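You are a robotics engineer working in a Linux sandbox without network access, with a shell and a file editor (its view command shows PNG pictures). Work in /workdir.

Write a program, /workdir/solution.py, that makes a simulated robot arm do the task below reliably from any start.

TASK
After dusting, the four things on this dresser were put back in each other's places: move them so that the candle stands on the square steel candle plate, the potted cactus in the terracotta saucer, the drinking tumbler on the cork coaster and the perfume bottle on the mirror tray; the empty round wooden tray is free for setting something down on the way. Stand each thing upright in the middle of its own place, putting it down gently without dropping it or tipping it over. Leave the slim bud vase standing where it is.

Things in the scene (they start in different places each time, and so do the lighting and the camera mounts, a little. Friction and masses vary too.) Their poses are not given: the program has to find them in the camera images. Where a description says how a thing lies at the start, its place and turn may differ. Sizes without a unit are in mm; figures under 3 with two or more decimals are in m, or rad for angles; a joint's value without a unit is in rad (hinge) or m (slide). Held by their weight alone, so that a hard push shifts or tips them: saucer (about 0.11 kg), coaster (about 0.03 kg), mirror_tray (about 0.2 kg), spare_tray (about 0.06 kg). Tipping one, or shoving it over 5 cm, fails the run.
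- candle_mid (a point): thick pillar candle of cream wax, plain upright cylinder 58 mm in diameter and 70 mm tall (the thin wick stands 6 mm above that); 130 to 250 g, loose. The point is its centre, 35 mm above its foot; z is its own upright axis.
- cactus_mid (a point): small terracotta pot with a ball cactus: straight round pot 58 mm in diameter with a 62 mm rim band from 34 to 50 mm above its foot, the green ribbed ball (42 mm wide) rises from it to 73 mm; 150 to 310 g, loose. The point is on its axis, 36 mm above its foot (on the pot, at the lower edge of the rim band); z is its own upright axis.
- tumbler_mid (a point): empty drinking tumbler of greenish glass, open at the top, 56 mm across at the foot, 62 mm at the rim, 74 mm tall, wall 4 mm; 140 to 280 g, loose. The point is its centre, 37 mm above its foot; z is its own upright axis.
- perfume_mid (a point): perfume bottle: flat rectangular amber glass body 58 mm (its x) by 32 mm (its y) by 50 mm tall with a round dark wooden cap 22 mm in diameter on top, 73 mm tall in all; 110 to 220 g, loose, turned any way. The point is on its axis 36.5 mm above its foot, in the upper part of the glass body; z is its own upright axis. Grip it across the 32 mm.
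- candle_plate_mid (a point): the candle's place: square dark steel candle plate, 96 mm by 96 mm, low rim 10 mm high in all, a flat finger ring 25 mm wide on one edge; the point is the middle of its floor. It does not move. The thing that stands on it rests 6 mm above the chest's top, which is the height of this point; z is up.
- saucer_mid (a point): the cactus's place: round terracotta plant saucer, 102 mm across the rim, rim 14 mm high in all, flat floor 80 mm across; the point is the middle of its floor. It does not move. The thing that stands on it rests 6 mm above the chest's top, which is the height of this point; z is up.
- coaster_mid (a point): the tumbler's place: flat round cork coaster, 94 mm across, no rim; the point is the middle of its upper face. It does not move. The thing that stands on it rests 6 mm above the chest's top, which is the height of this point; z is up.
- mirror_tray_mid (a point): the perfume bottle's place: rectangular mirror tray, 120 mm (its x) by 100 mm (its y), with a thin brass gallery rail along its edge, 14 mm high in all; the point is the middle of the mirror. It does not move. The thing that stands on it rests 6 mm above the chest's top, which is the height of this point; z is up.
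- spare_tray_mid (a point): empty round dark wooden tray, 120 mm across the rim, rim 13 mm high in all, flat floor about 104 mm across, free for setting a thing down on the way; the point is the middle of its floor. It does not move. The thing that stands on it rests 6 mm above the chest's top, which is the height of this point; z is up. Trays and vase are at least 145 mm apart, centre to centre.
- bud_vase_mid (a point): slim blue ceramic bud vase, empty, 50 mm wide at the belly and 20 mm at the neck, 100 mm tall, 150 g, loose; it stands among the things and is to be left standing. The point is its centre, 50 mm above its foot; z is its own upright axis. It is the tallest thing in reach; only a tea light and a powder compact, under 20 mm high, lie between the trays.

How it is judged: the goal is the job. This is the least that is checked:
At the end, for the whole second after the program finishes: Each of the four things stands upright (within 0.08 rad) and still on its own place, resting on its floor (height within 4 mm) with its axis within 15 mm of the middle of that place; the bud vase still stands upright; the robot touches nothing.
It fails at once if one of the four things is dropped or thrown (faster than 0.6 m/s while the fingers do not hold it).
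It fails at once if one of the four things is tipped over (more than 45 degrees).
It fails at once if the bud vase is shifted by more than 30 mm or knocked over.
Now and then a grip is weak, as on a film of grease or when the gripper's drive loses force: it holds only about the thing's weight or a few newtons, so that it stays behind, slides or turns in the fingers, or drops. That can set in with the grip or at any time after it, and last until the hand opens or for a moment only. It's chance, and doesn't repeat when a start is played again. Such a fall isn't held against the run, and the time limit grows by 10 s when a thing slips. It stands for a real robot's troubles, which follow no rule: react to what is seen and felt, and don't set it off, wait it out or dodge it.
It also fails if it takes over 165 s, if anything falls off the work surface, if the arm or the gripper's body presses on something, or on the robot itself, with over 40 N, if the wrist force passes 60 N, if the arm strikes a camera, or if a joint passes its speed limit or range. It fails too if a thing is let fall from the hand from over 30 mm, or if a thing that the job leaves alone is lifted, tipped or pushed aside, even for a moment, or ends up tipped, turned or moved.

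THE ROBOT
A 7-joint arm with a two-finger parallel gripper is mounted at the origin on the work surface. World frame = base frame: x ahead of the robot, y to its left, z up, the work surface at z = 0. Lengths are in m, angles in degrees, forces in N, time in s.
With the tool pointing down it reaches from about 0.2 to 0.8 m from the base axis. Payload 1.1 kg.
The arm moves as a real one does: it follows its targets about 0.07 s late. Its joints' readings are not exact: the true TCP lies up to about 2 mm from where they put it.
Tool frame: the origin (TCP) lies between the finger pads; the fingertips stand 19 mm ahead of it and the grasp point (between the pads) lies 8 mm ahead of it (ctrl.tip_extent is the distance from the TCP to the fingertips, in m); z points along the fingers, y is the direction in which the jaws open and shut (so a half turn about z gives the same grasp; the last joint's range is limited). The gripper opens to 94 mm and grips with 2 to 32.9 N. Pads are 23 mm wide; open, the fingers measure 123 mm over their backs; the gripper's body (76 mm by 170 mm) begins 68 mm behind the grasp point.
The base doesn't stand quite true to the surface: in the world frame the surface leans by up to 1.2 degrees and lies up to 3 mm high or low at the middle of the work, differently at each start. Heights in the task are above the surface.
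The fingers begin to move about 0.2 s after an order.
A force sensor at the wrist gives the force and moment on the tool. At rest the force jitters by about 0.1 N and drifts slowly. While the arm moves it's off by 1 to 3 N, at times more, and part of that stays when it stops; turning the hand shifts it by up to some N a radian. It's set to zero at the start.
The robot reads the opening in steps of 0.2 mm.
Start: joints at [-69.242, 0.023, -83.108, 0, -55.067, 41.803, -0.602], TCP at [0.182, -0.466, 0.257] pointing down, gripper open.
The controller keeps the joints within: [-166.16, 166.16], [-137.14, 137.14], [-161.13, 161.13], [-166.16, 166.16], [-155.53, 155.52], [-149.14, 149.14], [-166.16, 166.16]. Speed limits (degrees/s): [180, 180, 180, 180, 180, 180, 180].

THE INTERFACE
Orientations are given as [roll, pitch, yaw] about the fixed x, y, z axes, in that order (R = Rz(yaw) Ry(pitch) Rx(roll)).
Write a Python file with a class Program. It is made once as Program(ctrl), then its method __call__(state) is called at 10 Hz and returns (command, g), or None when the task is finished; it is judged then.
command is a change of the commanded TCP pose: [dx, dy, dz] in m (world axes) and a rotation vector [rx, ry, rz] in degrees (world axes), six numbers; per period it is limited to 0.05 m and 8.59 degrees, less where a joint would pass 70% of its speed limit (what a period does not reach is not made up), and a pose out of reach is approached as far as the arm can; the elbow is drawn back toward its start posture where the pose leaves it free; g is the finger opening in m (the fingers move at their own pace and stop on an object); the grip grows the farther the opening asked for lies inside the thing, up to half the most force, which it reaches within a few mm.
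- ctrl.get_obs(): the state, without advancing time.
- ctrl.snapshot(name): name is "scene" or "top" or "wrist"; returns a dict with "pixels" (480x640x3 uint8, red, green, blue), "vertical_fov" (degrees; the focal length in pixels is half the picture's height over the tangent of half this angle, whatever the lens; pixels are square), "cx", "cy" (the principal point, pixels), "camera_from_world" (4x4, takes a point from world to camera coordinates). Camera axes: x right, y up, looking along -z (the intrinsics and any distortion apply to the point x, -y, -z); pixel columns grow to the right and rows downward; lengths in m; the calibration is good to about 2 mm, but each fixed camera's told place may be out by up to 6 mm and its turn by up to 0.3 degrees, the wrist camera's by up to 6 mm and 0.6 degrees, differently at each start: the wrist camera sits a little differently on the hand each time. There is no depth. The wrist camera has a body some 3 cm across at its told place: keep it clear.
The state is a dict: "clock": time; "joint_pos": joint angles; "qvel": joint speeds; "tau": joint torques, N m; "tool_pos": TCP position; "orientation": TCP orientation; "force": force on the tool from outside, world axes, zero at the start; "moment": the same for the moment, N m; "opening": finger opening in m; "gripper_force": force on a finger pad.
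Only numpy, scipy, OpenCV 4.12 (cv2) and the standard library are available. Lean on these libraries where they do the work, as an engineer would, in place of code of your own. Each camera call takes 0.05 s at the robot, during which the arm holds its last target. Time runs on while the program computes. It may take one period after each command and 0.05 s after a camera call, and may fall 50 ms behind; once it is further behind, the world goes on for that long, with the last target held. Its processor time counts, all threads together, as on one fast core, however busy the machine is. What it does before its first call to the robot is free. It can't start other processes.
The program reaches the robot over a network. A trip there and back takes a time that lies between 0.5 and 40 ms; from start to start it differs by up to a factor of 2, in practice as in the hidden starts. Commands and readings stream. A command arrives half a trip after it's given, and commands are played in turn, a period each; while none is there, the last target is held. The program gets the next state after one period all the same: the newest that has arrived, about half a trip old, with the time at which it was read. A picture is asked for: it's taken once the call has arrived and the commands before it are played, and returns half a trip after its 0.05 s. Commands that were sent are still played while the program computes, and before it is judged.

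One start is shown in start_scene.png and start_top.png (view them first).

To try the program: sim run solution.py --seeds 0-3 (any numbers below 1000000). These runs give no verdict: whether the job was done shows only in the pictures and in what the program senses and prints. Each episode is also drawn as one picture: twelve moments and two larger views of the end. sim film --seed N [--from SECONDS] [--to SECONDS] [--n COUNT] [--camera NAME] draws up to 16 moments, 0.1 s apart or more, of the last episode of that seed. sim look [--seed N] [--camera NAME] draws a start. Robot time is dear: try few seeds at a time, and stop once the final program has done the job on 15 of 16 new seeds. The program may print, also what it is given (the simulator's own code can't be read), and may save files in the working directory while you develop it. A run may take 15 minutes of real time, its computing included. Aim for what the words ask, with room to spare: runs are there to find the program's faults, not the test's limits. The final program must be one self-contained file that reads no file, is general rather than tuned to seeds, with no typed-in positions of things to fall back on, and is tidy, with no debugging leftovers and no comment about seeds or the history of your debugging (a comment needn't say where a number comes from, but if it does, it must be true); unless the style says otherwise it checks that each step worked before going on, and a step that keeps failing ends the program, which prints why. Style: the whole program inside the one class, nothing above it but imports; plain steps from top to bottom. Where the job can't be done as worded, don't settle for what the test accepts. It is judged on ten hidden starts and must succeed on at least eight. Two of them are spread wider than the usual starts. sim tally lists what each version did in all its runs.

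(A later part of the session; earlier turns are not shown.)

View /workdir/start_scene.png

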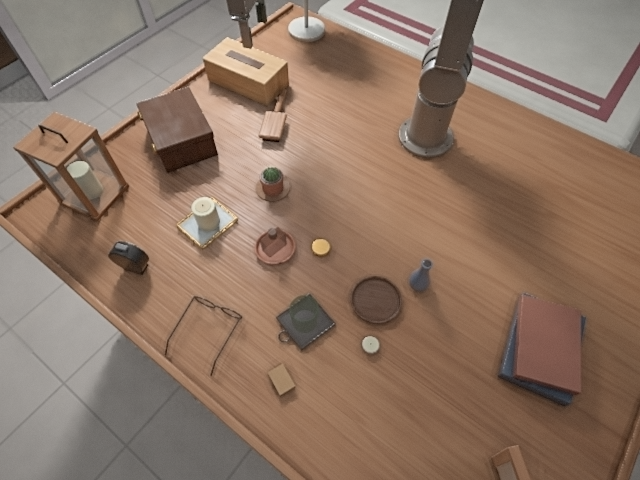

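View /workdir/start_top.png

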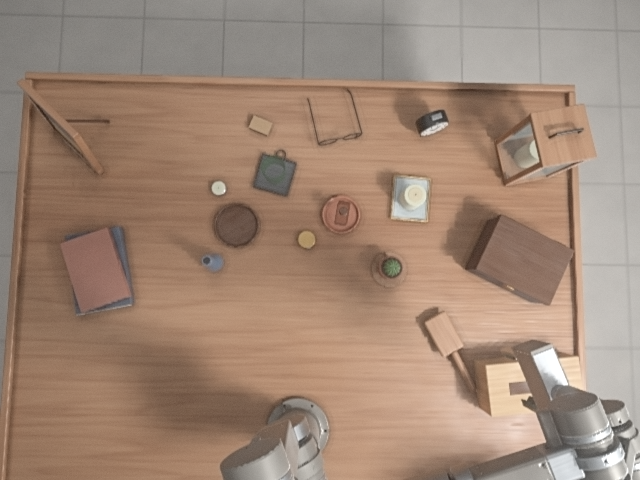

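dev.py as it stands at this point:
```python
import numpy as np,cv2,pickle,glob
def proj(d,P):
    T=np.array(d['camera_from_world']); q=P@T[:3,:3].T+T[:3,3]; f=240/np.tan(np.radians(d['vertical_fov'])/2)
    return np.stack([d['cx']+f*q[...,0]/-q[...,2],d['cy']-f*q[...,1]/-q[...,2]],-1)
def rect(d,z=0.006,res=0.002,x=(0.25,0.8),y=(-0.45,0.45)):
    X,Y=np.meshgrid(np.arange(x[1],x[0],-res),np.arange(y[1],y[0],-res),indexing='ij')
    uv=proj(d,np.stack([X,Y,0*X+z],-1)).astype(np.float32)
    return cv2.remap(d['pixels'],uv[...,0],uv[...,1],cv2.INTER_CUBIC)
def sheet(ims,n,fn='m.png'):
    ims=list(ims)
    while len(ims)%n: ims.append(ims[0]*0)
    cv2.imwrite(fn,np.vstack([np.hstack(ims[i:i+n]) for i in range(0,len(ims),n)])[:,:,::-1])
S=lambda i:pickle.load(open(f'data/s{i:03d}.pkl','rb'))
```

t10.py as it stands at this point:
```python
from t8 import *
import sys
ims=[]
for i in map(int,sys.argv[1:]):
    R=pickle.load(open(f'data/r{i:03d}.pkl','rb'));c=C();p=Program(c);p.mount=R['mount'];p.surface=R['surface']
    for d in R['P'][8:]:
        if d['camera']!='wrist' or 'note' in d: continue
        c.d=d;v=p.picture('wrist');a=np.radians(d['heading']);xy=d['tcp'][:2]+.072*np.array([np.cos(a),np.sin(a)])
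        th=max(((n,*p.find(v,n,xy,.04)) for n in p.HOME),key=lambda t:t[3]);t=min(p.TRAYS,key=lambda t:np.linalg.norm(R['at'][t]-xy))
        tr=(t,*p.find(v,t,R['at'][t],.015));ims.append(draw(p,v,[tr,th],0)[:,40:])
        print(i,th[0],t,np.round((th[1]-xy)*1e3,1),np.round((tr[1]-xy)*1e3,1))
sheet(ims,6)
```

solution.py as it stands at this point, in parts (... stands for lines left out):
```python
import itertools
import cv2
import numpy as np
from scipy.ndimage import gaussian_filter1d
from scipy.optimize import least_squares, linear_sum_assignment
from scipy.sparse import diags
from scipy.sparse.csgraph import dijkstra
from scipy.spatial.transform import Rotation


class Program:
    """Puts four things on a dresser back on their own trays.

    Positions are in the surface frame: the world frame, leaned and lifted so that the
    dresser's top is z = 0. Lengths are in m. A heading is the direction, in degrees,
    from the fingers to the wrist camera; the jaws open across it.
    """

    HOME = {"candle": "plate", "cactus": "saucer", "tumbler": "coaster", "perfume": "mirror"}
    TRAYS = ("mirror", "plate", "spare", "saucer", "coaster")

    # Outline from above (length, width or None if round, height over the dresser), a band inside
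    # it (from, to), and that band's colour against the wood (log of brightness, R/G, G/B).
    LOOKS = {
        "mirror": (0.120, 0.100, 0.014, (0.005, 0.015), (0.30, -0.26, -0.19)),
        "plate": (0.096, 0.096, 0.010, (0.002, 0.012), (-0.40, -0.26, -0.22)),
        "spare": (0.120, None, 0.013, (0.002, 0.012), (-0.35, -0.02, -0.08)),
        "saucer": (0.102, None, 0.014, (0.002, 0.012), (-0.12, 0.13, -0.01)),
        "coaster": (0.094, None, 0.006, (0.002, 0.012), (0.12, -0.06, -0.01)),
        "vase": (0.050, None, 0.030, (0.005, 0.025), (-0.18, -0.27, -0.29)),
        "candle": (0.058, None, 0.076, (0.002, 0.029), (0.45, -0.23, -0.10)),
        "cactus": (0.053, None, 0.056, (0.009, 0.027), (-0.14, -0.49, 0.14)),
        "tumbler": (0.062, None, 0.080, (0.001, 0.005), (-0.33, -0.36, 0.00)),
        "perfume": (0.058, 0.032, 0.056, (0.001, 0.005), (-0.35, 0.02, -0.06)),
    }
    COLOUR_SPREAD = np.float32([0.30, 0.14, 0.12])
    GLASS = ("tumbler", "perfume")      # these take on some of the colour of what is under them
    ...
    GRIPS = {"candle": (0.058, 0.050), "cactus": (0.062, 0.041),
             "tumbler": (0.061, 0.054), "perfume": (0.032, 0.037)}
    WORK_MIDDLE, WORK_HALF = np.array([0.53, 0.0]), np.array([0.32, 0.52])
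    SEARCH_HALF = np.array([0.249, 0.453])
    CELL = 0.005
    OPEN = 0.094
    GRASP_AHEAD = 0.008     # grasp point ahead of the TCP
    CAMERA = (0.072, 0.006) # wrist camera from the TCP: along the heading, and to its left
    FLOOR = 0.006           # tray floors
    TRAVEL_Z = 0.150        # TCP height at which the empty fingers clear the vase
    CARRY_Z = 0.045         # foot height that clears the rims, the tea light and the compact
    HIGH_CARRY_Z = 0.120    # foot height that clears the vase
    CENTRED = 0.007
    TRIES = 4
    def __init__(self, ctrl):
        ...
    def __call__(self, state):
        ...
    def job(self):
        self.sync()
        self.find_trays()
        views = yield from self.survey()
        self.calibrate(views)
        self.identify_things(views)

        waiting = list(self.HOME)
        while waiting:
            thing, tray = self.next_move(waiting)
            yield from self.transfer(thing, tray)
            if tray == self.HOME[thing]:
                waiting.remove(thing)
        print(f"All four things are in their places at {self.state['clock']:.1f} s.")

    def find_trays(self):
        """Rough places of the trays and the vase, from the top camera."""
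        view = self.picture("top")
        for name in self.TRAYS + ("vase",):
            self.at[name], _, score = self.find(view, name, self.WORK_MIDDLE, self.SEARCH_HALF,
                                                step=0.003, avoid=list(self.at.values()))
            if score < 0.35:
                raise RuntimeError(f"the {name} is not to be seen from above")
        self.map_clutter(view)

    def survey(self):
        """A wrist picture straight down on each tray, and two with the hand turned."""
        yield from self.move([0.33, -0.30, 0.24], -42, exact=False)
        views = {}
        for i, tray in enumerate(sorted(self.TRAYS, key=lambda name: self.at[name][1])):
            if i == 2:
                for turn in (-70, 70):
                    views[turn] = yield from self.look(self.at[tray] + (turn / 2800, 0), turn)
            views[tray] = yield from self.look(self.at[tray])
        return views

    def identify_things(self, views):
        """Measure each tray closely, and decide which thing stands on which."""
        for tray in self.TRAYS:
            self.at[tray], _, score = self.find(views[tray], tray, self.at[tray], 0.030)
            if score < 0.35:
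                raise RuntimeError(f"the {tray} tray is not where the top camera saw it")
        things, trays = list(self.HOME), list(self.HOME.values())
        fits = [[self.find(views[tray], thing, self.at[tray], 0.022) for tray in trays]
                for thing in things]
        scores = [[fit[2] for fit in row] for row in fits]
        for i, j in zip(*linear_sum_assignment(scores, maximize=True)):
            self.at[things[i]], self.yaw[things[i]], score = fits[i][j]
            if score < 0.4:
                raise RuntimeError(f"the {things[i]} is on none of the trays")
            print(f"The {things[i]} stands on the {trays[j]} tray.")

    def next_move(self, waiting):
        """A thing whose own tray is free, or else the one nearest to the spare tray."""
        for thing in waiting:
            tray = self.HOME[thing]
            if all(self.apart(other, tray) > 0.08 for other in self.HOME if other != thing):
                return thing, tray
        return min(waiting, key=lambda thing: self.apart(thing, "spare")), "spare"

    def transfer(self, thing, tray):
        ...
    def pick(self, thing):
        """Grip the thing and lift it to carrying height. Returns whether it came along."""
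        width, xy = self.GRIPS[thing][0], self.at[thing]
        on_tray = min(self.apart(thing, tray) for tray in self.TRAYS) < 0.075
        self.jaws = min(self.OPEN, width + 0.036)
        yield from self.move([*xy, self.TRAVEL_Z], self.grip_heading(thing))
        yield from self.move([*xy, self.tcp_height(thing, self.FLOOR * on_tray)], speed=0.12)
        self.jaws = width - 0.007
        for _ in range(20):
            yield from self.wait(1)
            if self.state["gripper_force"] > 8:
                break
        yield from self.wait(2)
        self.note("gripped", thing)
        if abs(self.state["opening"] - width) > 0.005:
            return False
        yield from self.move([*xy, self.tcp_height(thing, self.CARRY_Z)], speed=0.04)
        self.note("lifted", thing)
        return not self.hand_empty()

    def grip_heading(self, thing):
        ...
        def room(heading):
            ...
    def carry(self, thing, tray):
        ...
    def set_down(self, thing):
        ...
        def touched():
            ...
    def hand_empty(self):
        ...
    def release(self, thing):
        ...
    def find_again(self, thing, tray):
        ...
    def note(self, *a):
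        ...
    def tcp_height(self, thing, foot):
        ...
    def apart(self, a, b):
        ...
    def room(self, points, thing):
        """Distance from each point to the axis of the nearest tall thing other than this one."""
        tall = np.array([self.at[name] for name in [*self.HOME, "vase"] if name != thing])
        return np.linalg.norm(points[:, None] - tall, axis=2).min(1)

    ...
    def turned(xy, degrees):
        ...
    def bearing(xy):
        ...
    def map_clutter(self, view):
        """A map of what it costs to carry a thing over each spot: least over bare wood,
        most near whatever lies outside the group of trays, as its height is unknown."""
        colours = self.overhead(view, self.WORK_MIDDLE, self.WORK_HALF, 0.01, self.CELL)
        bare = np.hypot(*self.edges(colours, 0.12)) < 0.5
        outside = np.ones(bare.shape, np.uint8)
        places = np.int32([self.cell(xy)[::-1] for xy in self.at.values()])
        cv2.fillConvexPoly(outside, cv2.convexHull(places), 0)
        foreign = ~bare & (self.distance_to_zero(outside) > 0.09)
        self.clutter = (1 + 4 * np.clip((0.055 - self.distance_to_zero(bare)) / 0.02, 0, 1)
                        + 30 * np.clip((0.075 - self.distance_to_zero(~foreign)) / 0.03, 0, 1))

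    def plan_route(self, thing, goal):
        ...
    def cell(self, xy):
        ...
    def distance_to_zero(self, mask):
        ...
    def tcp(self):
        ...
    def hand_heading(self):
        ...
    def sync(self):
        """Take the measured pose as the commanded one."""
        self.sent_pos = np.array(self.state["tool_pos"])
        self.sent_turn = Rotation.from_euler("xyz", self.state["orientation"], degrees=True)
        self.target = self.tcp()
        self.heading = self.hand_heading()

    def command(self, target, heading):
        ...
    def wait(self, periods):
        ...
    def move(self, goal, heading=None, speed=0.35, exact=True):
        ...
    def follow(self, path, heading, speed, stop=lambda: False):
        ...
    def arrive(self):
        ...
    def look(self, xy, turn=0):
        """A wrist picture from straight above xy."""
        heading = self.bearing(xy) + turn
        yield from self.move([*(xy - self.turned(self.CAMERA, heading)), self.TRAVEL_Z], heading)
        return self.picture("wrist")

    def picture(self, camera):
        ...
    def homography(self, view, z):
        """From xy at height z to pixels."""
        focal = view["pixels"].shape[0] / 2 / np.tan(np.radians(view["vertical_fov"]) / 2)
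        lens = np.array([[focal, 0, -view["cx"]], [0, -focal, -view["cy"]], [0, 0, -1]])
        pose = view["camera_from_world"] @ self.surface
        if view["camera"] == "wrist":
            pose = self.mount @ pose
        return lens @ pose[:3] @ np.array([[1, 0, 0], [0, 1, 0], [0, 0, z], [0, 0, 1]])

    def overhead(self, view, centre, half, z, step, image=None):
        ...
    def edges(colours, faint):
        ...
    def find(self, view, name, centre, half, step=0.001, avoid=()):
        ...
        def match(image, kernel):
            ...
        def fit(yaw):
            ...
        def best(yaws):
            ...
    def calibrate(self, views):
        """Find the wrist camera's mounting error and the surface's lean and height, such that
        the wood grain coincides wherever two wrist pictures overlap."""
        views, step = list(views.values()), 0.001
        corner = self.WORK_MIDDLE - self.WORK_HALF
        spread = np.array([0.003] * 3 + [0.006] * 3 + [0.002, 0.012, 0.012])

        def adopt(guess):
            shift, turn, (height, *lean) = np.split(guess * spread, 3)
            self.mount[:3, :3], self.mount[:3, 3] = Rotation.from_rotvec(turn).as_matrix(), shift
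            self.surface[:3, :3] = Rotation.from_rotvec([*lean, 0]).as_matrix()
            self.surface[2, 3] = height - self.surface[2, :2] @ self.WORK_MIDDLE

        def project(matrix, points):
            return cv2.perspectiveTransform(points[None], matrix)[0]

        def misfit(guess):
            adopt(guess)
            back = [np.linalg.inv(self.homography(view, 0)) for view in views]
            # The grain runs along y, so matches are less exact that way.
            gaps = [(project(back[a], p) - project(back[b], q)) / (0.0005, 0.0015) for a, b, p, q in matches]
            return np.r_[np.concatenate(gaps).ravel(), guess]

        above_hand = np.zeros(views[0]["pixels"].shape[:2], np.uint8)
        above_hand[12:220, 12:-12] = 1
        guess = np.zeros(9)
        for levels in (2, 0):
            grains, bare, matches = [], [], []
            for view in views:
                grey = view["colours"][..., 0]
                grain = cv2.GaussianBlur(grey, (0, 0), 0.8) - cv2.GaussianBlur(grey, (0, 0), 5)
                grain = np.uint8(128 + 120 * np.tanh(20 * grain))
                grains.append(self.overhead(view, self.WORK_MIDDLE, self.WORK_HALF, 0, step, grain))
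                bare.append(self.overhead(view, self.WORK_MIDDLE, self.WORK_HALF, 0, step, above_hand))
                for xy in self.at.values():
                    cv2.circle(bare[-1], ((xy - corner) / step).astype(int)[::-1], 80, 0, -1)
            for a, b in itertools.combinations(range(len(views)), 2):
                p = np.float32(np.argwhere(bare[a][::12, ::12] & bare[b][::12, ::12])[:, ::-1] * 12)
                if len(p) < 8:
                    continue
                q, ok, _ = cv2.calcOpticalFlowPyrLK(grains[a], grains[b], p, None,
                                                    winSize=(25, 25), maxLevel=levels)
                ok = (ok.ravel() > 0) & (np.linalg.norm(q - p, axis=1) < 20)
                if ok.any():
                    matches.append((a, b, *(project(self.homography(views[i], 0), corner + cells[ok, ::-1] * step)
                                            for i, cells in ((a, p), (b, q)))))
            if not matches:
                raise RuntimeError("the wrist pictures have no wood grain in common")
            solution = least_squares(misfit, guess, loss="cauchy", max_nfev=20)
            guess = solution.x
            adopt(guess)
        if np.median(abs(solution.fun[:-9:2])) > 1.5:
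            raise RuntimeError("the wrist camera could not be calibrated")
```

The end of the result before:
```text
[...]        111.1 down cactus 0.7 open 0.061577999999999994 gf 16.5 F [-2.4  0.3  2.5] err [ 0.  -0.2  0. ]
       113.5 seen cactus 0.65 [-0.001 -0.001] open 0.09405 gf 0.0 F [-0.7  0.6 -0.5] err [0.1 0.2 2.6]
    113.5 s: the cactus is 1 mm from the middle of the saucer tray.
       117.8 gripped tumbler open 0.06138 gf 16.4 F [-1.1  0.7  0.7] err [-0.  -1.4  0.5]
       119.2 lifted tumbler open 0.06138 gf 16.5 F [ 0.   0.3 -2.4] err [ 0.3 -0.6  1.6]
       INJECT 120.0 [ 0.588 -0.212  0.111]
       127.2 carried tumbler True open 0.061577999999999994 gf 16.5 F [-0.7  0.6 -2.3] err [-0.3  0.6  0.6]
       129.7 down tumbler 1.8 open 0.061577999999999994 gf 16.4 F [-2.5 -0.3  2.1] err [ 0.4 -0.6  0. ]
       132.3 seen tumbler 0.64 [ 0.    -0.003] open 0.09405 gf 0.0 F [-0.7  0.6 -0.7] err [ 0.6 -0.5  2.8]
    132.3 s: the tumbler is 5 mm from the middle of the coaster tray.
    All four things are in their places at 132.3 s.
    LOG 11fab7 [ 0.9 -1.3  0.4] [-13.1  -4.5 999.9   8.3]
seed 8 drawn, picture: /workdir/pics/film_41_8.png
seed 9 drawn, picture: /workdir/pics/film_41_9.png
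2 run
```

```bash
cd /workdir; python3 t10.py 8 9 >/dev/null; python3 -c "
import cv2;i=cv2.imread('m.png');cv2.imwrite('m.png',cv2.resize(i,None,fx=.85,fy=.85,interpolation=cv2.INTER_AREA))"
```

View /workdir/m.png

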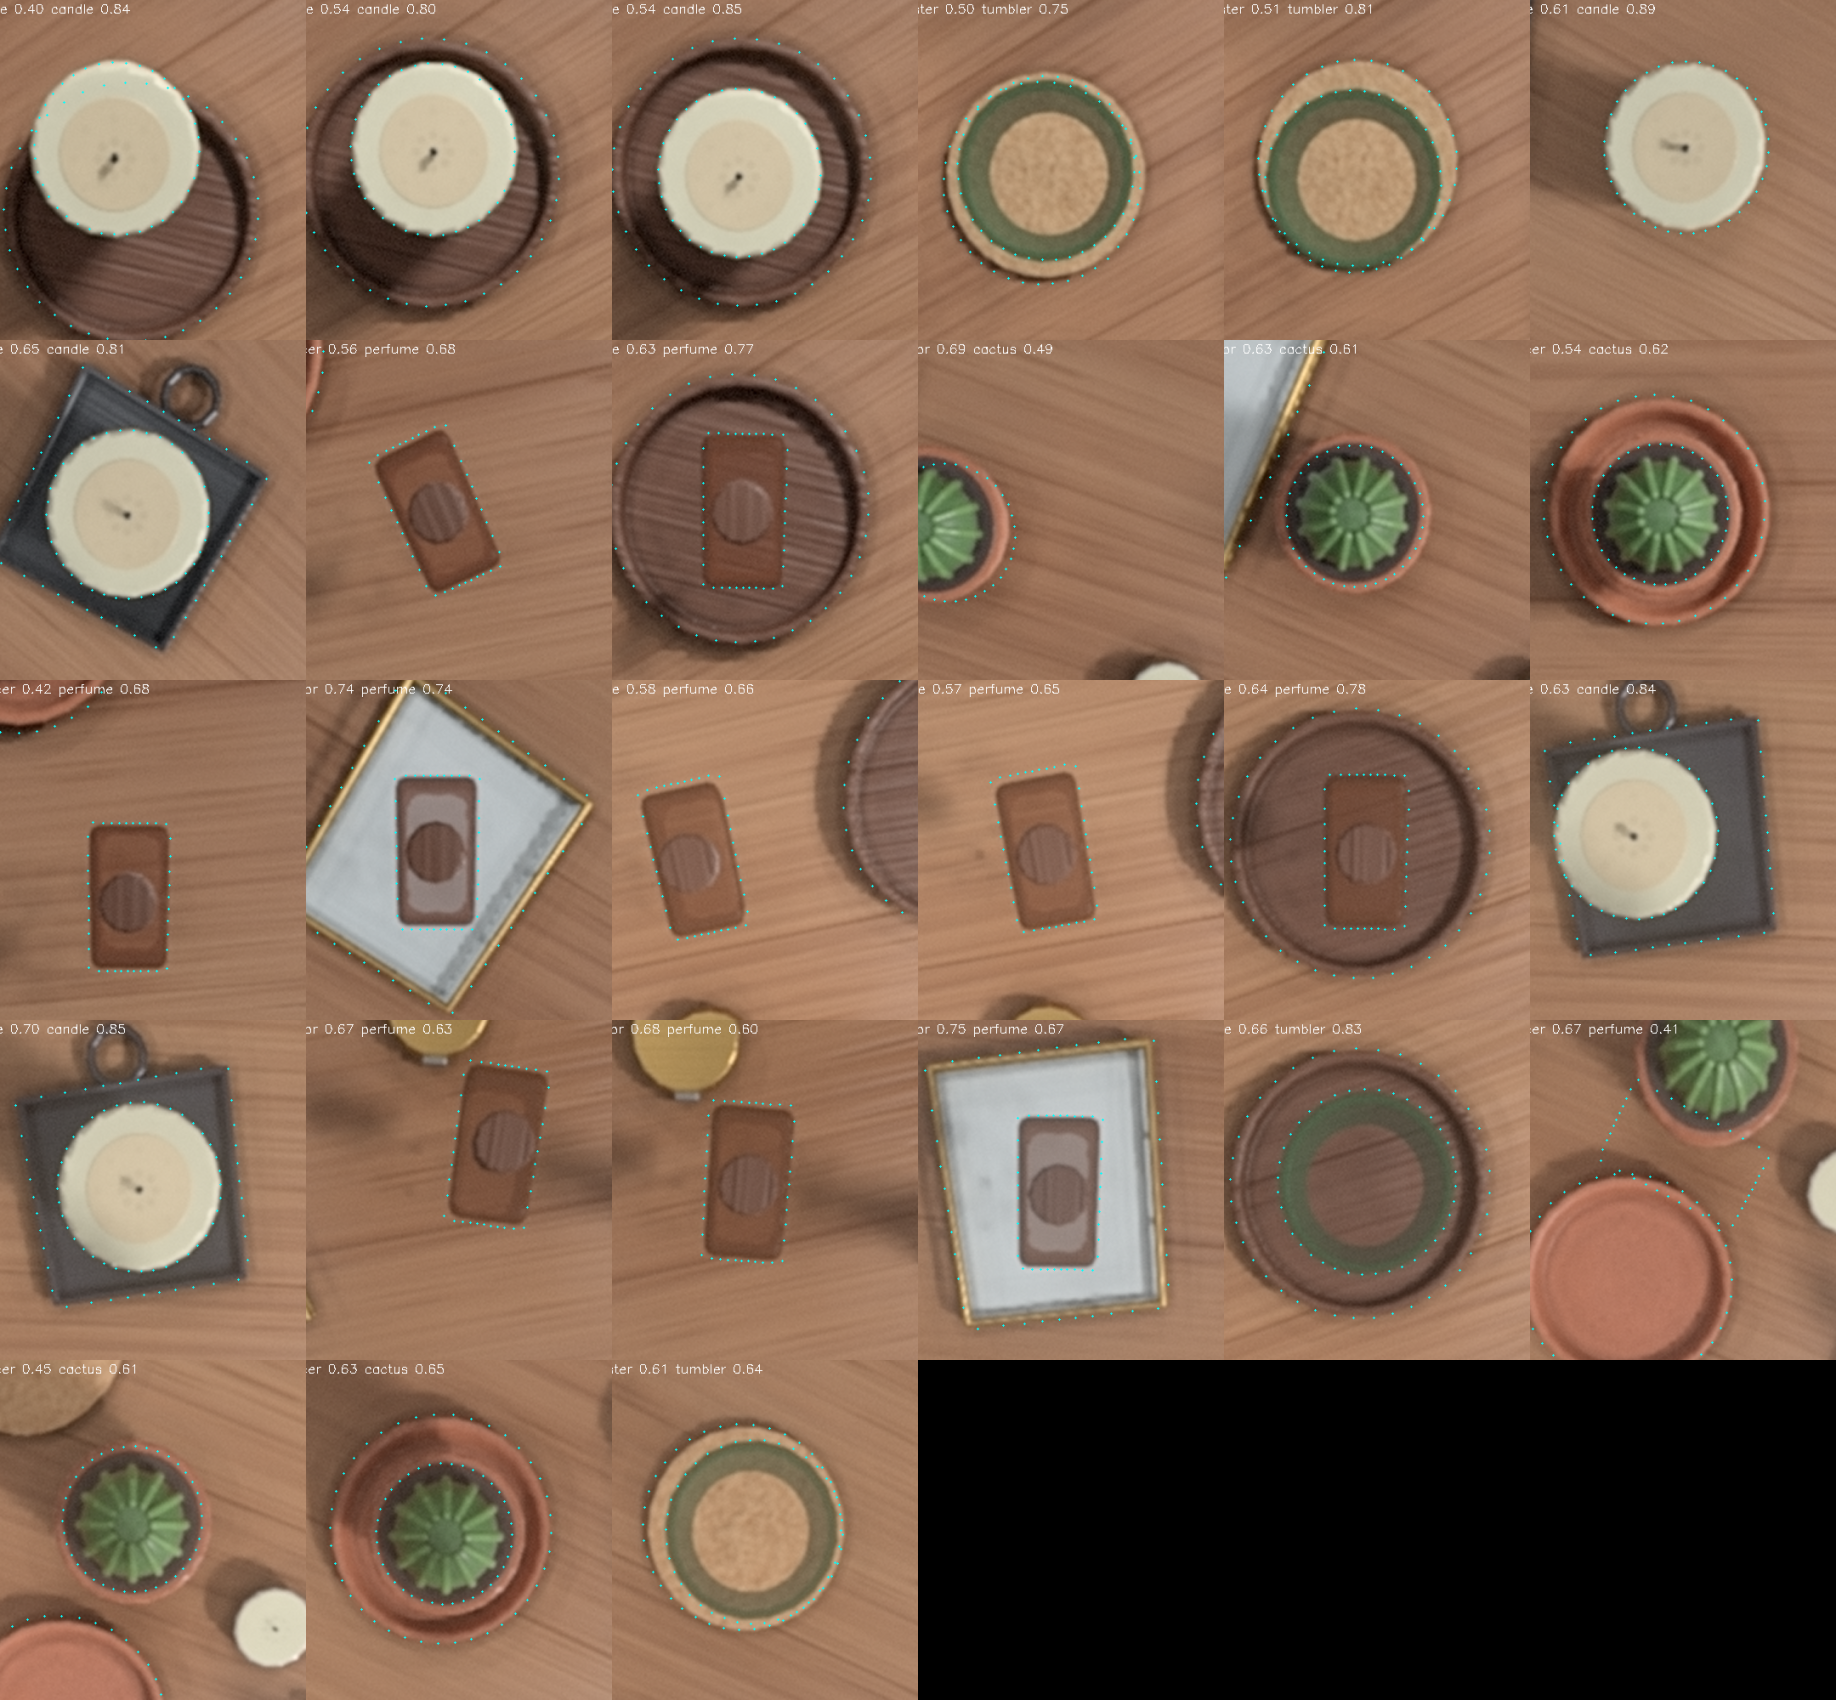

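```bash
cd /workdir; cat > solution.py <<'E'
import itertools

import cv2
import numpy as np
from scipy.ndimage import gaussian_filter1d
from scipy.optimize import least_squares, linear_sum_assignment
from scipy.sparse import diags
from scipy.sparse.csgraph import dijkstra
from scipy.spatial.transform import Rotation


class Program:
    """Puts four things on a dresser back on their own trays.

    Positions are in the surface frame: the world frame, leaned and lifted so that the
    dresser's top is z = 0. Lengths are in m. A heading is the direction, in degrees,
    from the fingers to the wrist camera; the jaws open across it.
    Steps that move the robot are generators that yield one command per period.
    """

    HOME = {"candle": "plate", "cactus": "saucer", "tumbler": "coaster", "perfume": "mirror"}
    TRAYS = ("mirror", "plate", "spare", "saucer", "coaster")

    # Outline from above (length, width or None if round, height over the dresser), a band inside
    # it (from, to), and that band's colour against the wood (log of brightness, R/G, G/B).
    # The cactus's outline is the edge of its soil; "cap" is the perfume bottle's.
    LOOKS = {
        "mirror": (0.120, 0.100, 0.014, (0.005, 0.015), (0.30, -0.26, -0.19)),
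        "plate": (0.096, 0.096, 0.010, (0.002, 0.012), (-0.40, -0.26, -0.22)),
        "spare": (0.120, None, 0.013, (0.002, 0.012), (-0.35, -0.02, -0.08)),
        "saucer": (0.102, None, 0.014, (0.002, 0.012), (-0.12, 0.13, -0.01)),
        "coaster": (0.094, None, 0.006, (0.002, 0.012), (0.12, -0.06, -0.01)),
        "vase": (0.050, None, 0.030, (0.005, 0.025), (-0.18, -0.27, -0.29)),
        "candle": (0.058, None, 0.076, (0.002, 0.029), (0.45, -0.23, -0.10)),
        "cactus": (0.053, None, 0.056, (0.009, 0.027), (-0.14, -0.49, 0.14)),
        "tumbler": (0.062, None, 0.080, (0.001, 0.005), (-0.33, -0.36, 0.00)),
        "perfume": (0.058, 0.032, 0.056, (0.001, 0.005), (-0.35, 0.02, -0.06)),
        "cap": (0.022, None, 0.079, (0.001, 0.011), (-0.25, -0.02, -0.07)),
    }
    COLOUR_SPREAD = np.float32([0.30, 0.14, 0.12])
    GLASS = ("tumbler", "perfume")      # these take on some of the colour of what is under them
    SEEN = 0.35                         # least score of a match

    # Width between the pads, and height of the grasp point over the thing's foot.
    GRIPS = {"candle": (0.058, 0.050), "cactus": (0.062, 0.041),
             "tumbler": (0.061, 0.054), "perfume": (0.032, 0.037)}

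    MIDDLE = np.array([0.53, 0.0])          # of the area in front of the arm
    MAP_HALF = np.array([0.32, 0.52])       # half size of that area
    SEARCH_HALF = np.array([0.249, 0.453])  # half size of the part searched for trays
    CELL = 0.005                # of the route map
    REACH = (0.26, 0.77)        # distances from the base at which things are carried
    OPEN = 0.094
    GRASP_AHEAD = 0.008         # grasp point ahead of the TCP
    CAMERA = (0.072, 0.006)     # wrist camera from the TCP: along the heading, and to its left
    FLOOR = 0.006               # height of the trays' floors
    TRAVEL_Z = 0.150            # TCP height at which the empty fingers clear the vase
    CARRY_Z = 0.045             # foot height: low, but over the rims even if the thing slides down
    HIGH_CARRY_Z = 0.120        # foot height that clears the vase
    CENTRED = 0.007             # a thing farther than this from its tray's middle is put down again
    TRIES = 4

    def __init__(self, ctrl):
        self.ctrl = ctrl
        self.state = None
        self.surface = np.eye(4)    # surface frame to world frame
        self.mount = np.eye(4)      # told wrist camera frame to the true one
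        self.at = {}                # name -> xy
        self.yaw = {}               # thing -> direction of its long side
        self.clutter = None         # route map
        self.jaws = self.OPEN
        self.target = self.heading = None       # commanded pose in the surface frame
        self.sent_pos = self.sent_turn = None   # the same in the world frame
        self.steps = self.job()

    def __call__(self, state):
        self.state = state
        try:
            return next(self.steps, None)
        except RuntimeError as reason:
            print(f"Stopped at {state['clock']:.1f} s: {reason}.")
            return None

    # ---------------------------------------------------------------- the job

    def job(self):
        self.sync()
        self.find_trays()
        views = yield from self.survey()
        self.calibrate(list(views.values()))
        self.find_things(views)

        waiting = list(self.HOME)
        while waiting:
            thing, tray = self.next_move(waiting)
            yield from self.transfer(thing, tray)
            if tray == self.HOME[thing]:
                waiting.remove(thing)
        print(f"All four things are in their places at {self.state['clock']:.1f} s.")

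    def find_trays(self):
        """Rough places of the trays and the vase, from the top camera."""
        view = self.picture("top")
        for name in self.TRAYS + ("vase",):
            self.at[name], _, score = self.match(view, name, self.MIDDLE, self.SEARCH_HALF,
                                                 step=0.003, taken=list(self.at.values()))
            if score < self.SEEN:
                raise RuntimeError(f"the top camera does not show the {name}")
        self.map_clutter(view)

    def survey(self):
        """A wrist picture straight down on each tray, and two with the hand turned."""
        trays = sorted(self.TRAYS, key=lambda name: self.at[name][1])
        yield from self.move([*(0.8 * self.at[trays[0]]), self.target[2]],
                             self.bearing(self.at[trays[0]]), exact=False)
        views = {}
        for tray in trays:
            if tray == trays[2]:
                views["right"] = yield from self.look(self.at[tray] - (0.025, 0), turn=-70)
                views["left"] = yield from self.look(self.at[tray] + (0.025, 0), turn=70)
            views[tray] = yield from self.look(self.at[tray])
        return views

    def find_things(self, views):
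        """Decide which thing stands on which tray, and measure both closely."""
        things, trays = list(self.HOME), list(self.HOME.values())
        fits = [[self.match(views[tray], thing, self.at[tray], 0.040) for tray in trays]
                for thing in things]
        scores = [[fit[2] for fit in row] for row in fits]
        standing_on = {}
        for i, j in zip(*linear_sum_assignment(scores, maximize=True)):
            self.at[things[i]], self.yaw[things[i]], score = fits[i][j]
            if score < self.SEEN:
                raise RuntimeError(f"the {things[i]} is on none of the trays")
            standing_on[trays[j]] = things[i]
        for tray in self.TRAYS:
            self.measure_tray(views[tray], tray, standing_on.get(tray))

    def next_move(self, waiting):
        """A thing whose own tray is free, or else the one nearest to the spare tray."""
        for thing in waiting:
            tray = self.HOME[thing]
            if all(self.apart(other, tray) > 0.08 for other in self.HOME if other != thing):
                return thing, tray
        return min(waiting, key=lambda thing: self.apart(thing, "spare")), "spare"

    def transfer(self, thing, tray):
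        """Move the thing to the tray and look at the result; if need be, try again from there."""
        for _ in range(self.TRIES):
            held = yield from self.pick(thing)
            if held:
                held = yield from self.carry(thing, tray)
            if held:
                held = yield from self.set_down(thing)
            if not held:
                print(f"{self.state['clock']:.1f} s: the {thing} is not in the hand.")
            yield from self.release(thing)
            view = yield from self.find_again(thing)
            if self.apart(thing, tray) < 0.025:
                self.measure_tray(view, tray, thing)
            error = self.apart(thing, tray)
            print(f"{self.state['clock']:.1f} s: the {thing} stands {error * 1000:.0f} mm "
                  f"from the middle of the {tray}.")
            if error < self.CENTRED:
                return
        raise RuntimeError(f"the {thing} was not on the middle of the {tray} after {self.TRIES} tries")

    # ---------------------------------------------------------------- handling

    def pick(self, thing):
        """Grip the thing and lift it to carrying height. Returns whether it came along."""
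        width, xy = self.GRIPS[thing][0], self.at[thing]
        on_tray = min(self.apart(thing, tray) for tray in self.TRAYS) < 0.075
        self.jaws = min(self.OPEN, width + 0.036)
        yield from self.move([*xy, self.TRAVEL_Z], self.grip_heading(thing))
        yield from self.move([*xy, self.tcp_height(thing, self.FLOOR if on_tray else 0)], speed=0.12)
        self.jaws = width - 0.007
        yield from self.wait(20, until=lambda: self.state["gripper_force"] > 8)
        yield from self.wait(2)
        if abs(self.state["opening"] - width) > 0.005:
            return False
        yield from self.move([*xy, self.tcp_height(thing, self.CARRY_Z)], speed=0.04)
        return not self.hand_empty()

    def grip_heading(self, thing):
        """Across the perfume's flat sides; for the others, as near radial as neighbours allow."""
        xy = self.at[thing]
        radial = self.bearing(xy)
        if thing == "perfume":
            return radial + (self.yaw[thing] - radial + 90) % 180 - 90

        def finger_room(heading):
            fingers = xy + self.turned([[0, 0.055], [0, -0.055]], heading)
            return min(0.065, self.room(fingers, thing).min())

        return max(radial + np.array([0, 30, -30, 60, -60, 90]), key=finger_room)

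    def carry(self, thing, tray):
        """Bring the thing over the tray, stopping if it falls. Returns whether it is still held."""
        route, low = self.plan_route(thing, self.at[tray])
        z = self.tcp_height(thing, self.CARRY_Z if low else self.HIGH_CARRY_Z)
        if not low:
            yield from self.move([*route[0], z], speed=0.1)
        path = np.c_[route, np.full(len(route), z)]
        if not (yield from self.follow(path, self.bearing(route[-1]), 0.13, stop=self.hand_empty)):
            yield from self.arrive()
        return not self.hand_empty()

    def set_down(self, thing):
        """Lower the thing until the tray bears it. Returns whether it was held all the way."""
        xy, floor = self.target[:2], self.tcp_height(thing, self.FLOOR)
        yield from self.wait(2)
        hanging = self.state["force"][2]

        def landed():
            return self.state["force"][2] - hanging > 3.5 or self.hand_empty()

        for z, speed in ((floor + 0.005, 0.022), (floor - 0.010, 0.008)):
            while self.target[2] > z + 1e-4:
                if (yield from self.follow([self.target, [*xy, z]], self.heading, speed, stop=landed)):
                    # The force reading is off in motion, so the contact has to hold at rest too.
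                    yield from self.wait(1)
                    if landed():
                        yield from self.move([*xy, self.tcp()[2]], exact=False)
                        return not self.hand_empty()
        return True     # no push felt below the floor's height: the thing slid up in a weak grip

    def release(self, thing):
        self.at[thing] = self.target[:2]
        self.jaws = min(self.OPEN, self.GRIPS[thing][0] + 0.036)
        if not (yield from self.wait(30, until=lambda: self.state["opening"] > self.jaws - 0.010)):
            raise RuntimeError("the fingers do not open")
        yield from self.move([*self.target[:2], self.TRAVEL_Z], speed=0.15, exact=False)

    def hand_empty(self):
        return self.state["opening"] < self.jaws + 0.002

    def tcp_height(self, thing, foot):
        return foot + self.GRIPS[thing][1] + self.GRASP_AHEAD

    # ---------------------------------------------------------------- routes

    def map_clutter(self, view):
        """A map of what it costs to carry a thing over each spot: least over bare wood,
        most near whatever lies outside the group of trays, as its height is unknown."""
        def distance_to_zero(mask):
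            return cv2.distanceTransform(np.uint8(mask), cv2.DIST_L2, 5) * self.CELL

        colours = self.overhead(view, view["colours"], self.MIDDLE, self.MAP_HALF, 0.01, self.CELL)
        bare = np.hypot(*self.edges(colours, 0.12)) < 0.5
        cells = (np.array(list(self.at.values())) - self.MIDDLE + self.MAP_HALF) / self.CELL
        outside = np.ones(bare.shape, np.uint8)
        cv2.fillConvexPoly(outside, cv2.convexHull(np.int32(cells[:, ::-1]).copy()), 0)
        foreign = ~bare & (distance_to_zero(outside) > 0.09)
        self.clutter = (1 + 4 * np.clip((0.055 - distance_to_zero(bare)) / 0.02, 0, 1)
                        + 30 * np.clip((0.075 - distance_to_zero(~foreign)) / 0.03, 0, 1))
        self.clutter[:, [0, 1, -2, -1]] = 1e6   # keeps routes from wrapping around the map

    def plan_route(self, thing, goal):
        """The cheapest way to the goal, and whether it passes between the tall things."""
        start = self.target[:2]
        spots = self.MIDDLE - self.MAP_HALF + self.CELL * np.argwhere(self.clutter)
        reach = np.linalg.norm(spots, axis=1)
        cost = (self.clutter.ravel() + 1000 * ((reach < self.REACH[0]) | (reach > self.REACH[1]))
                + 5e4 * np.maximum(0, 0.112 - self.room(spots, thing)) ** 2)
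        hops = [(0, 1), (1, -2), (1, -1), (1, 0), (1, 1), (1, 2), (2, -1), (2, 1)]
        offsets = [i * self.clutter.shape[1] + j for i, j in hops]
        graph = diags([np.hypot(*hop) * (cost[:-k] + cost[k:]) for hop, k in zip(hops, offsets)], offsets)
        first, last = (np.linalg.norm(spots - xy, axis=1).argmin() for xy in (start, goal))
        _, towards_goal = dijkstra(graph, directed=False, indices=last, return_predecessors=True)
        nodes = [first]
        while nodes[-1] != last:
            nodes.append(towards_goal[nodes[-1]])
        route = gaussian_filter1d(np.vstack([start, spots[nodes], goal]), 2.5, axis=0, mode="nearest")
        route = np.vstack([start, route, goal])
        room = self.room(route, thing)
        if room.min() < min(0.090, room[0] - 0.003):
            return np.array([start, goal]), False
        return route, True

    def room(self, points, thing):
        """Distance from each point to the axis of the nearest tall thing other than this one."""
        tall = np.array([self.at[name] for name in [*self.HOME, "vase"] if name != thing])
        return np.linalg.norm(points[:, None] - tall, axis=2).min(1)

    def apart(self, a, b):
        return np.linalg.norm(self.at[a] - self.at[b])

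    @staticmethod
    def bearing(xy):
        return np.degrees(np.arctan2(xy[1], xy[0]))

    @staticmethod
    def turned(xy, degrees):
        return np.array(xy) @ Rotation.from_euler("z", degrees, degrees=True).as_matrix()[:2, :2].T

    # ---------------------------------------------------------------- motion

    def move(self, goal, heading=None, speed=0.35, exact=True):
        yield from self.follow([self.target, goal], self.heading if heading is None else heading, speed)
        if exact:
            yield from self.arrive()

    def follow(self, path, heading, speed, stop=lambda: False):
        """Run along a path, easing in and out. Returns whether stop() cut it short."""
        path, first = np.array(path), self.heading
        along = np.r_[0, np.cumsum(np.linalg.norm(np.diff(path, axis=0), axis=1) + 1e-9)]
        periods = 10 * max(along[-1] / speed, abs(heading - first) / 70)
        ramp = int(np.clip(max(speed * 35, abs(heading - first) / 10), 1, min(6, periods + 2)))
        pace = np.convolve(np.ones(int(periods) + 1), np.ones(ramp))
        for share in np.cumsum(pace) / pace.sum():
            point = [np.interp(share * along[-1], along, axis) for axis in path.T]
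            yield self.command(point, first + share * (heading - first))
            if stop():
                return True
        return False

    def arrive(self):
        """Wait for the arm to reach its target, making up any motion the controller left out."""
        goal, heading = self.target, self.heading

        def there():
            return np.linalg.norm(self.tcp() - goal) < 0.005 and abs(self.hand_heading() - heading) < 1

        for _ in range(3):
            yield from self.wait(2)
            if (yield from self.wait(8, until=there)):
                return
            self.sync()
            yield from self.follow([self.target, goal], heading, 0.05)
        raise RuntimeError(f"the arm does not reach {np.round(goal, 3)}")

    def wait(self, periods, until=lambda: False):
        """Hold the target. Returns whether until() came true in that time."""
        for _ in range(periods):
            yield self.command(self.target, self.heading)
            if until():
                return True
        return False

    def command(self, target, heading):
        """The command that takes the hand to target, square to the surface."""
        self.target, self.heading = np.array(target), heading
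        pos = (self.surface @ [*target, 1])[:3]
        turn = (Rotation.from_matrix(self.surface[:3, :3])
                * Rotation.from_euler("xyz", [180, 0, heading + 180], degrees=True))
        change = np.r_[pos - self.sent_pos, (turn * self.sent_turn.inv()).as_rotvec(degrees=True)]
        self.sent_pos, self.sent_turn = pos, turn
        return change, self.jaws

    def sync(self):
        """Take the measured pose as the commanded one."""
        self.sent_pos = np.array(self.state["tool_pos"])
        self.sent_turn = Rotation.from_euler("xyz", self.state["orientation"], degrees=True)
        self.target, self.heading = self.tcp(), self.hand_heading()

    def tcp(self):
        return np.linalg.solve(self.surface, [*self.state["tool_pos"], 1])[:3]

    def hand_heading(self):
        return self.state["orientation"][2] % 360 - 180

    # ---------------------------------------------------------------- vision

    def find_again(self, thing):
        """Find the thing near where it left the hand. Returns a picture from straight above it."""
        for _ in range(3):
            guess = self.at[thing]
            view = yield from self.look(guess)
            xy, self.yaw[thing], score = self.match(view, thing, guess, 0.08)
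            self.at[thing] = xy
            if thing == "perfume":  # it is upright only if its cap shows over its middle
                score = min(score, self.match(view, "cap", xy, 0.008)[2])
            if score > self.SEEN and np.linalg.norm(xy - guess) < 0.02:
                return view
        raise RuntimeError(f"the {thing} is not standing near where it left the hand; it may have tipped over")

    def measure_tray(self, view, tray, thing):
        """Measure the tray's middle, ignoring the edges of the thing on it, if there is one."""
        shown = np.ones(view["pixels"].shape[:2], np.float32)
        if thing:
            ring = self.at[thing] + np.array([self.turned((0.034, 0), a) for a in range(0, 360, 15)])
            ends = [self.project(self.homography(view, z), ring) for z in (0, self.LOOKS[thing][2])]
            cv2.fillConvexPoly(shown, cv2.convexHull(np.int32(np.round(np.vstack(ends)))), 0)
        self.at[tray], _, score = self.match(view, tray, self.at[tray], 0.035, shown=shown)
        if score < self.SEEN:
            raise RuntimeError(f"the {tray} is not where it was last seen")

    def look(self, xy, turn=0):
        """A wrist picture from straight above xy."""
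        heading = self.bearing(xy) + turn
        yield from self.move([*(xy - self.turned(self.CAMERA, heading)), self.TRAVEL_Z], heading)
        return self.picture("wrist")

    def picture(self, camera):
        """A snapshot, with its colours taken against the wood that fills most of it."""
        view = dict(self.ctrl.snapshot(camera), camera=camera)
        red, green, blue = cv2.split(np.log(view["pixels"].astype(np.float32) + 8))
        colours = cv2.merge([(red + green + blue) / 3, red - green, green - blue])
        wood = colours[:220] if camera == "wrist" else colours[130:350, 130:510]
        view["colours"] = colours - np.median(wood[::4, ::4], axis=(0, 1))
        return view

    def match(self, view, name, centre, half, step=0.001, taken=(), shown=None):
        """Best match of an outline and its colour within half of centre, away from the places
        taken and using only the edges shown. Returns xy, yaw and a score from 0 to 1."""
        length, width, z, band, colour = self.LOOKS[name]
        pad = int(np.hypot(length, width or 0) / 2 / step) + 7
        window = (centre, half + pad * step, z, step)
        colours = self.overhead(view, view["colours"], *window)
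        weight = 1 if shown is None else self.overhead(view, shown, *window)
        cosines, sines = (weight * part for part in self.edges(colours, 0.045))
        unlike = (colours - np.float32(colour)) / (self.COLOUR_SPREAD * (1.5 if name in self.GLASS else 1))
        alike = np.exp(-0.5 * cv2.transform(unlike ** 2, np.ones((1, 3))))
        x, y = np.mgrid[-pad:pad + 1, -pad:pad + 1] * step

        def slide(image, kernel):
            return cv2.matchTemplate(image, np.float32(kernel), cv2.TM_CCORR)

        def fit(yaw):
            if width is None:
                depth, normal = length / 2 - np.hypot(x, y), np.arctan2(y, x)
            else:
                a = np.radians(yaw)
                to_end = length / 2 - abs(x * np.cos(a) + y * np.sin(a))
                to_side = width / 2 - abs(y * np.cos(a) - x * np.sin(a))
                depth, normal = np.minimum(to_end, to_side), a + np.pi / 2 * (to_side < to_end)
            on = np.maximum(0, 1 - abs(depth) / max(step, 0.002))
            around = (depth < -2 * step) & (depth > -6 * step)
            inside = (depth > band[0]) & (depth < band[1])
            line = on / on.sum() - 0.5 * around / around.sum()
            outline = slide(cosines, line * np.cos(2 * normal)) + slide(sines, line * np.sin(2 * normal))
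            score = np.sqrt(np.maximum(0, outline * slide(alike, inside / inside.sum())))
            for xy in taken:
                cv2.circle(score, ((xy - centre + half) / step).astype(int)[::-1], int(0.11 / step), 0, -1)
            cell = np.unravel_index(score.argmax(), score.shape)
            return centre - half + np.array(cell) * step, yaw, float(score.max())

        def best(yaws):
            return max(map(fit, yaws), key=lambda found: found[2])

        if width is None:
            return fit(0)
        rough = best(range(0, 90 if width == length else 180, 6))[1]
        return best(rough + np.arange(-3, 4, 1.5))

    @staticmethod
    def edges(colours, faint):
        """Edge strength, from 0 to 1, times the cosine and the sine of twice the edge's direction.
        Hue counts for more than brightness, so that shadows count for little."""
        smooth = cv2.GaussianBlur(colours, (0, 0), 0.7) * np.float32([0.5, 3, 5])
        gx, gy = (cv2.Sobel(smooth, -1, *order, scale=1 / 8) for order in ((0, 1), (1, 0)))
        xx, yy, xy = (cv2.transform(p, np.ones((1, 3))) for p in (gx * gx, gy * gy, gx * gy))
        total = xx + yy + faint ** 2
        return (xx - yy) / total, 2 * xy / total

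    def calibrate(self, views):
        """Find the wrist camera's mounting error and the surface's height and lean, such that
        the wood grain coincides wherever two wrist pictures overlap."""
        usual_error = np.array([0.003] * 3 + [0.006] * 3 + [0.002, 0.012, 0.012])

        def adopt(guess):
            shift, turn, (height, *lean) = np.split(guess * usual_error, 3)
            self.mount[:3, :3], self.mount[:3, 3] = Rotation.from_rotvec(turn).as_matrix(), shift
            self.surface[:3, :3] = Rotation.from_rotvec([*lean, 0]).as_matrix()
            self.surface[2, 3] = height - self.surface[2, :2] @ self.MIDDLE

        def misfit(guess, pairs):
            adopt(guess)
            back = [np.linalg.inv(self.homography(view, 0)) for view in views]
            gaps = np.vstack([self.project(back[a], p) - self.project(back[b], q) for a, b, p, q in pairs])
            return np.r_[guess, (gaps / (0.0005, 0.0015)).ravel()]  # the grain is vague along y

        guess = np.zeros(9)
        for levels in (2, 0):
            pairs = self.pair_grain(views, levels)
            if not pairs:
                raise RuntimeError("the wrist pictures have no wood grain in common")
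            solution = least_squares(misfit, guess, loss="cauchy", max_nfev=20, args=(pairs,))
            guess = solution.x
            adopt(guess)
        if np.median(abs(solution.fun[9::2])) > 1.5:
            raise RuntimeError("the wrist camera could not be calibrated")

    def pair_grain(self, views, levels):
        """For each two views that overlap: their indices, and the pixels of the same wood in each."""
        step, corner = 0.001, self.MIDDLE - self.MAP_HALF
        beyond_hand = np.zeros(views[0]["pixels"].shape[:2], np.uint8)
        beyond_hand[12:220, 12:-12] = 1
        grains, bare, pairs = [], [], []
        for view in views:
            grey = view["colours"][..., 0]
            grain = cv2.GaussianBlur(grey, (0, 0), 0.8) - cv2.GaussianBlur(grey, (0, 0), 5)
            grain = np.uint8(128 + 120 * np.tanh(20 * grain))
            grains.append(self.overhead(view, grain, self.MIDDLE, self.MAP_HALF, 0, step))
            bare.append(self.overhead(view, beyond_hand, self.MIDDLE, self.MAP_HALF, 0, step))
            for xy in self.at.values():
                cv2.circle(bare[-1], ((xy - corner) / step).astype(int)[::-1], 80, 0, -1)

        def pixels(i, cells):
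            return self.project(self.homography(views[i], 0), corner + cells[:, ::-1] * step)

        for a, b in itertools.combinations(range(len(views)), 2):
            p = np.float32(np.argwhere(bare[a][::12, ::12] & bare[b][::12, ::12])[:, ::-1] * 12)
            if len(p) < 8:
                continue
            q, ok, _ = cv2.calcOpticalFlowPyrLK(grains[a], grains[b], p, None,
                                                winSize=(25, 25), maxLevel=levels)
            ok = (ok.ravel() > 0) & (np.linalg.norm(q - p, axis=1) < 20)
            if ok.any():
                pairs.append((a, b, pixels(a, p[ok]), pixels(b, q[ok])))
        return pairs

    def overhead(self, view, image, centre, half, z, step):
        """An image of the view as a map of the plane at height z: rows along x, columns along y."""
        corner = centre - half
        rows, columns = np.round(2 * half / step * np.ones(2)).astype(int) + 1
        grid = np.array([[0, step, corner[0]], [step, 0, corner[1]], [0, 0, 1]])
        return cv2.warpPerspective(image, self.homography(view, z) @ grid, (columns, rows),
                                   flags=cv2.INTER_LINEAR | cv2.WARP_INVERSE_MAP)

    def homography(self, view, z):
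        """From xy at height z to pixels."""
        focal = view["pixels"].shape[0] / 2 / np.tan(np.radians(view["vertical_fov"]) / 2)
        lens = np.array([[focal, 0, -view["cx"]], [0, -focal, -view["cy"]], [0, 0, -1]])
        pose = view["camera_from_world"] @ self.surface
        if view["camera"] == "wrist":
            pose = self.mount @ pose
        return lens @ pose[:3] @ np.array([[1, 0, 0], [0, 1, 0], [0, 0, z], [0, 0, 1]])

    @staticmethod
    def project(homography, points):
        return cv2.perspectiveTransform(points[None], homography)[0]
E
cat > t11.py <<'E'
from dev import *
import sys,time
from solution import Program
np.set_printoptions(precision=1,suppress=True,linewidth=190)
class C:
    def snapshot(s,n): return s.d
class P(Program):
    def match(s,v,n,*a,**k):
        r=super().match(v,n,*a,**k);s.last=r[2]
        if 'shown' in k or v['camera']=='top': SC.setdefault(v['camera']+':'+n,[]).append(r[2])
        return r
rng=np.random.default_rng(0)
seeds=[int(a) for a in sys.argv[1:]];base={}
for tag,f in [('id',lambda x:x),('dark',lambda x:x*.55+rng.normal(0,1.5,x.shape)),('bright',lambda x:x*1.3),('warm',lambda x:x*[1.12,1,.82]),('cold',lambda x:x*[.87,1,1.18]),('desat',lambda x:.75*x+.25*x.mean(2,keepdims=True)),('sat',lambda x:1.3*x-.3*x.mean(2,keepdims=True))]:
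  SC={};dev=[];errs={}
  for i in seeds:
    R=pickle.load(open(f'data/r{i:03d}.pkl','rb'));c=C();p=P(c)
    def pic(d): c.d=dict(d,pixels=np.clip(f(d['pixels'].astype(float)),0,255).astype(np.uint8));return p.picture(d['camera'])
    try:
        pic(R['P'][0]);p.find_trays();t=sorted(p.TRAYS,key=lambda n:p.at[n][1]);V={k:pic(d) for k,d in zip(t[:2]+['r','l']+t[2:],R['P'][1:8])}
        p.calibrate(list(V.values()));p.find_things(V)
        A=np.array(list(p.at.values()));base.setdefault(i,A);dev.append(abs(A-base[i]).max()*1e3)
        for d in R['P'][8:]:
            if 'note' in d: continue
            v=pic(d);a=np.radians(d['heading']);xy=d['tcp'][:2]+.072*np.array([np.cos(a),np.sin(a)])
            n,q,_,sc=max(((n,*p.match(v,n,xy,.07)) for n in p.HOME),key=lambda t:t[3]);p.at[n]=q;SC.setdefault(n,[]).append(sc)
            if n=='perfume': SC.setdefault('cap',[]).append(p.match(v,'cap',q,.008)[2])
            t=min(p.TRAYS,key=lambda t:p.apart(t,n))
            if p.apart(t,n)<.025:
                o=p.at[t];p.measure_tray(v,t,n);errs.setdefault(t,[]).append(np.linalg.norm(o-p.at[t])*1e3)
    except RuntimeError as e: print('FAIL',tag,i,e)
  print(tag,np.array(dev),{k:round(max(v),1) for k,v in errs.items()});print('   ',' '.join(f'{k} {min(v):.2f}' for k,v in SC.items()))
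E
python3 t11.py 0 1 2 3 4 5 6 7 8 9 | sed 's/np.float64//g'
```

```text
FAIL id 4 the coaster is not where it was last seen
id [0. 0. 0. 0. 0. 0. 0. 0. 0.] {'spare': (2.0), 'saucer': (5.8), 'coaster': (5.8), 'mirror': (1.0), 'plate': (2.0)}
    top:mirror 0.69 top:plate 0.52 top:spare 0.64 top:saucer 0.59 top:coaster 0.57 top:vase 0.50 wrist:mirror 0.64 wrist:plate 0.51 wrist:spare 0.54 wrist:saucer 0.47 wrist:coaster 0.34 tumbler 0.64 cactus 0.57 candle 0.78 perfume 0.60 cap 0.34
FAIL dark 3 the coaster is not where it was last seen
FAIL dark 4 the coaster is not where it was last seen
FAIL dark 7 the coaster is not where it was last seen
dark [3. 1. 1. 3. 3. 3. 1. 1.] {'spare': (3.2), 'saucer': (3.6), 'coaster': (5.0), 'mirror': (1.4), 'plate': (1.4)}
    top:mirror 0.68 top:plate 0.52 top:spare 0.53 top:saucer 0.54 top:coaster 0.48 top:vase 0.47 wrist:mirror 0.66 wrist:plate 0.53 wrist:spare 0.45 wrist:saucer 0.43 wrist:coaster 0.31 tumbler 0.62 cactus 0.56 candle 0.80 perfume 0.54 cap 0.33
FAIL bright 4 the coaster is not where it was last seen
bright [1. 1. 9. 3. 3. 1. 1. 0. 1.] {'spare': (2.0), 'saucer': (6.7), 'coaster': (5.8), 'mirror': (1.0), 'plate': (2.0)}
    top:mirror 0.69 top:plate 0.50 top:spare 0.63 top:saucer 0.59 top:coaster 0.56 top:vase 0.51 wrist:mirror 0.65 wrist:plate 0.49 wrist:spare 0.53 wrist:saucer 0.47 wrist:coaster 0.33 tumbler 0.64 cactus 0.55 candle 0.57 perfume 0.60 cap 0.33
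FAIL warm 4 the coaster is not where it was last seen
warm [0. 1. 0. 1. 1. 3. 5. 3. 1.] {'spare': (2.0), 'saucer': (5.1), 'coaster': (5.1), 'mirror': (1.0), 'plate': (2.0)}
    top:mirror 0.68 top:plate 0.53 top:spare 0.66 top:saucer 0.59 top:coaster 0.55 top:vase 0.50 wrist:mirror 0.66 wrist:plate 0.50 wrist:spare 0.54 wrist:saucer 0.47 wrist:coaster 0.34 tumbler 0.65 cactus 0.58 candle 0.79 perfume 0.60 cap 0.33
FAIL cold 4 the coaster is not where it was last seen
cold [0. 3. 1. 0. 1. 1. 1. 0. 1.] {'spare': (1.4), 'saucer': (5.8), 'coaster': (6.1), 'mirror': (1.0), 'plate': (1.4)}
    top:mirror 0.69 top:plate 0.50 top:spare 0.61 top:saucer 0.59 top:coaster 0.57 top:vase 0.50 wrist:mirror 0.63 wrist:plate 0.52 wrist:spare 0.52 wrist:saucer 0.47 wrist:coaster 0.34 tumbler 0.64 cactus 0.56 candle 0.77 perfume 0.59 cap 0.34
FAIL desat 4 the coaster is not where it was last seen
desat [3. 1. 9. 1. 3. 3. 5. 4. 1.] {'spare': (6.3), 'saucer': (4.1), 'coaster': (5.1), 'mirror': (1.0), 'plate': (1.4)}
    top:mirror 0.58 top:plate 0.42 top:spare 0.62 top:saucer 0.57 top:coaster 0.54 top:vase 0.37 wrist:mirror 0.64 wrist:plate 0.46 wrist:spare 0.50 wrist:saucer 0.46 wrist:coaster 0.34 tumbler 0.58 cactus 0.45 candle 0.75 perfume 0.60 cap 0.43
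FAIL sat 0 the coaster is not where it was last seen
FAIL sat 2 the plate is not where it was last seen
FAIL sat 4 the coaster is not where it was last seen
FAIL sat 6 the plate is not where it was last seen
FAIL sat 8 the coaster is not where it was last seen
sat [4. 6. 3. 9. 3. 2. 2.] {'spare': (2.0), 'mirror': (0.0), 'plate': (3.2), 'coaster': (8.1), 'saucer': (4.0)}
    top:mirror 0.71 top:plate 0.53 top:spare 0.65 top:saucer 0.59 top:coaster 0.56 top:vase 0.49 wrist:mirror 0.42 wrist:plate 0.31 wrist:spare 0.53 wrist:saucer 0.46 wrist:coaster 0.32 tumbler 0.64 perfume 0.45 cap 0.20 candle 0.73 cactus 0.47
```

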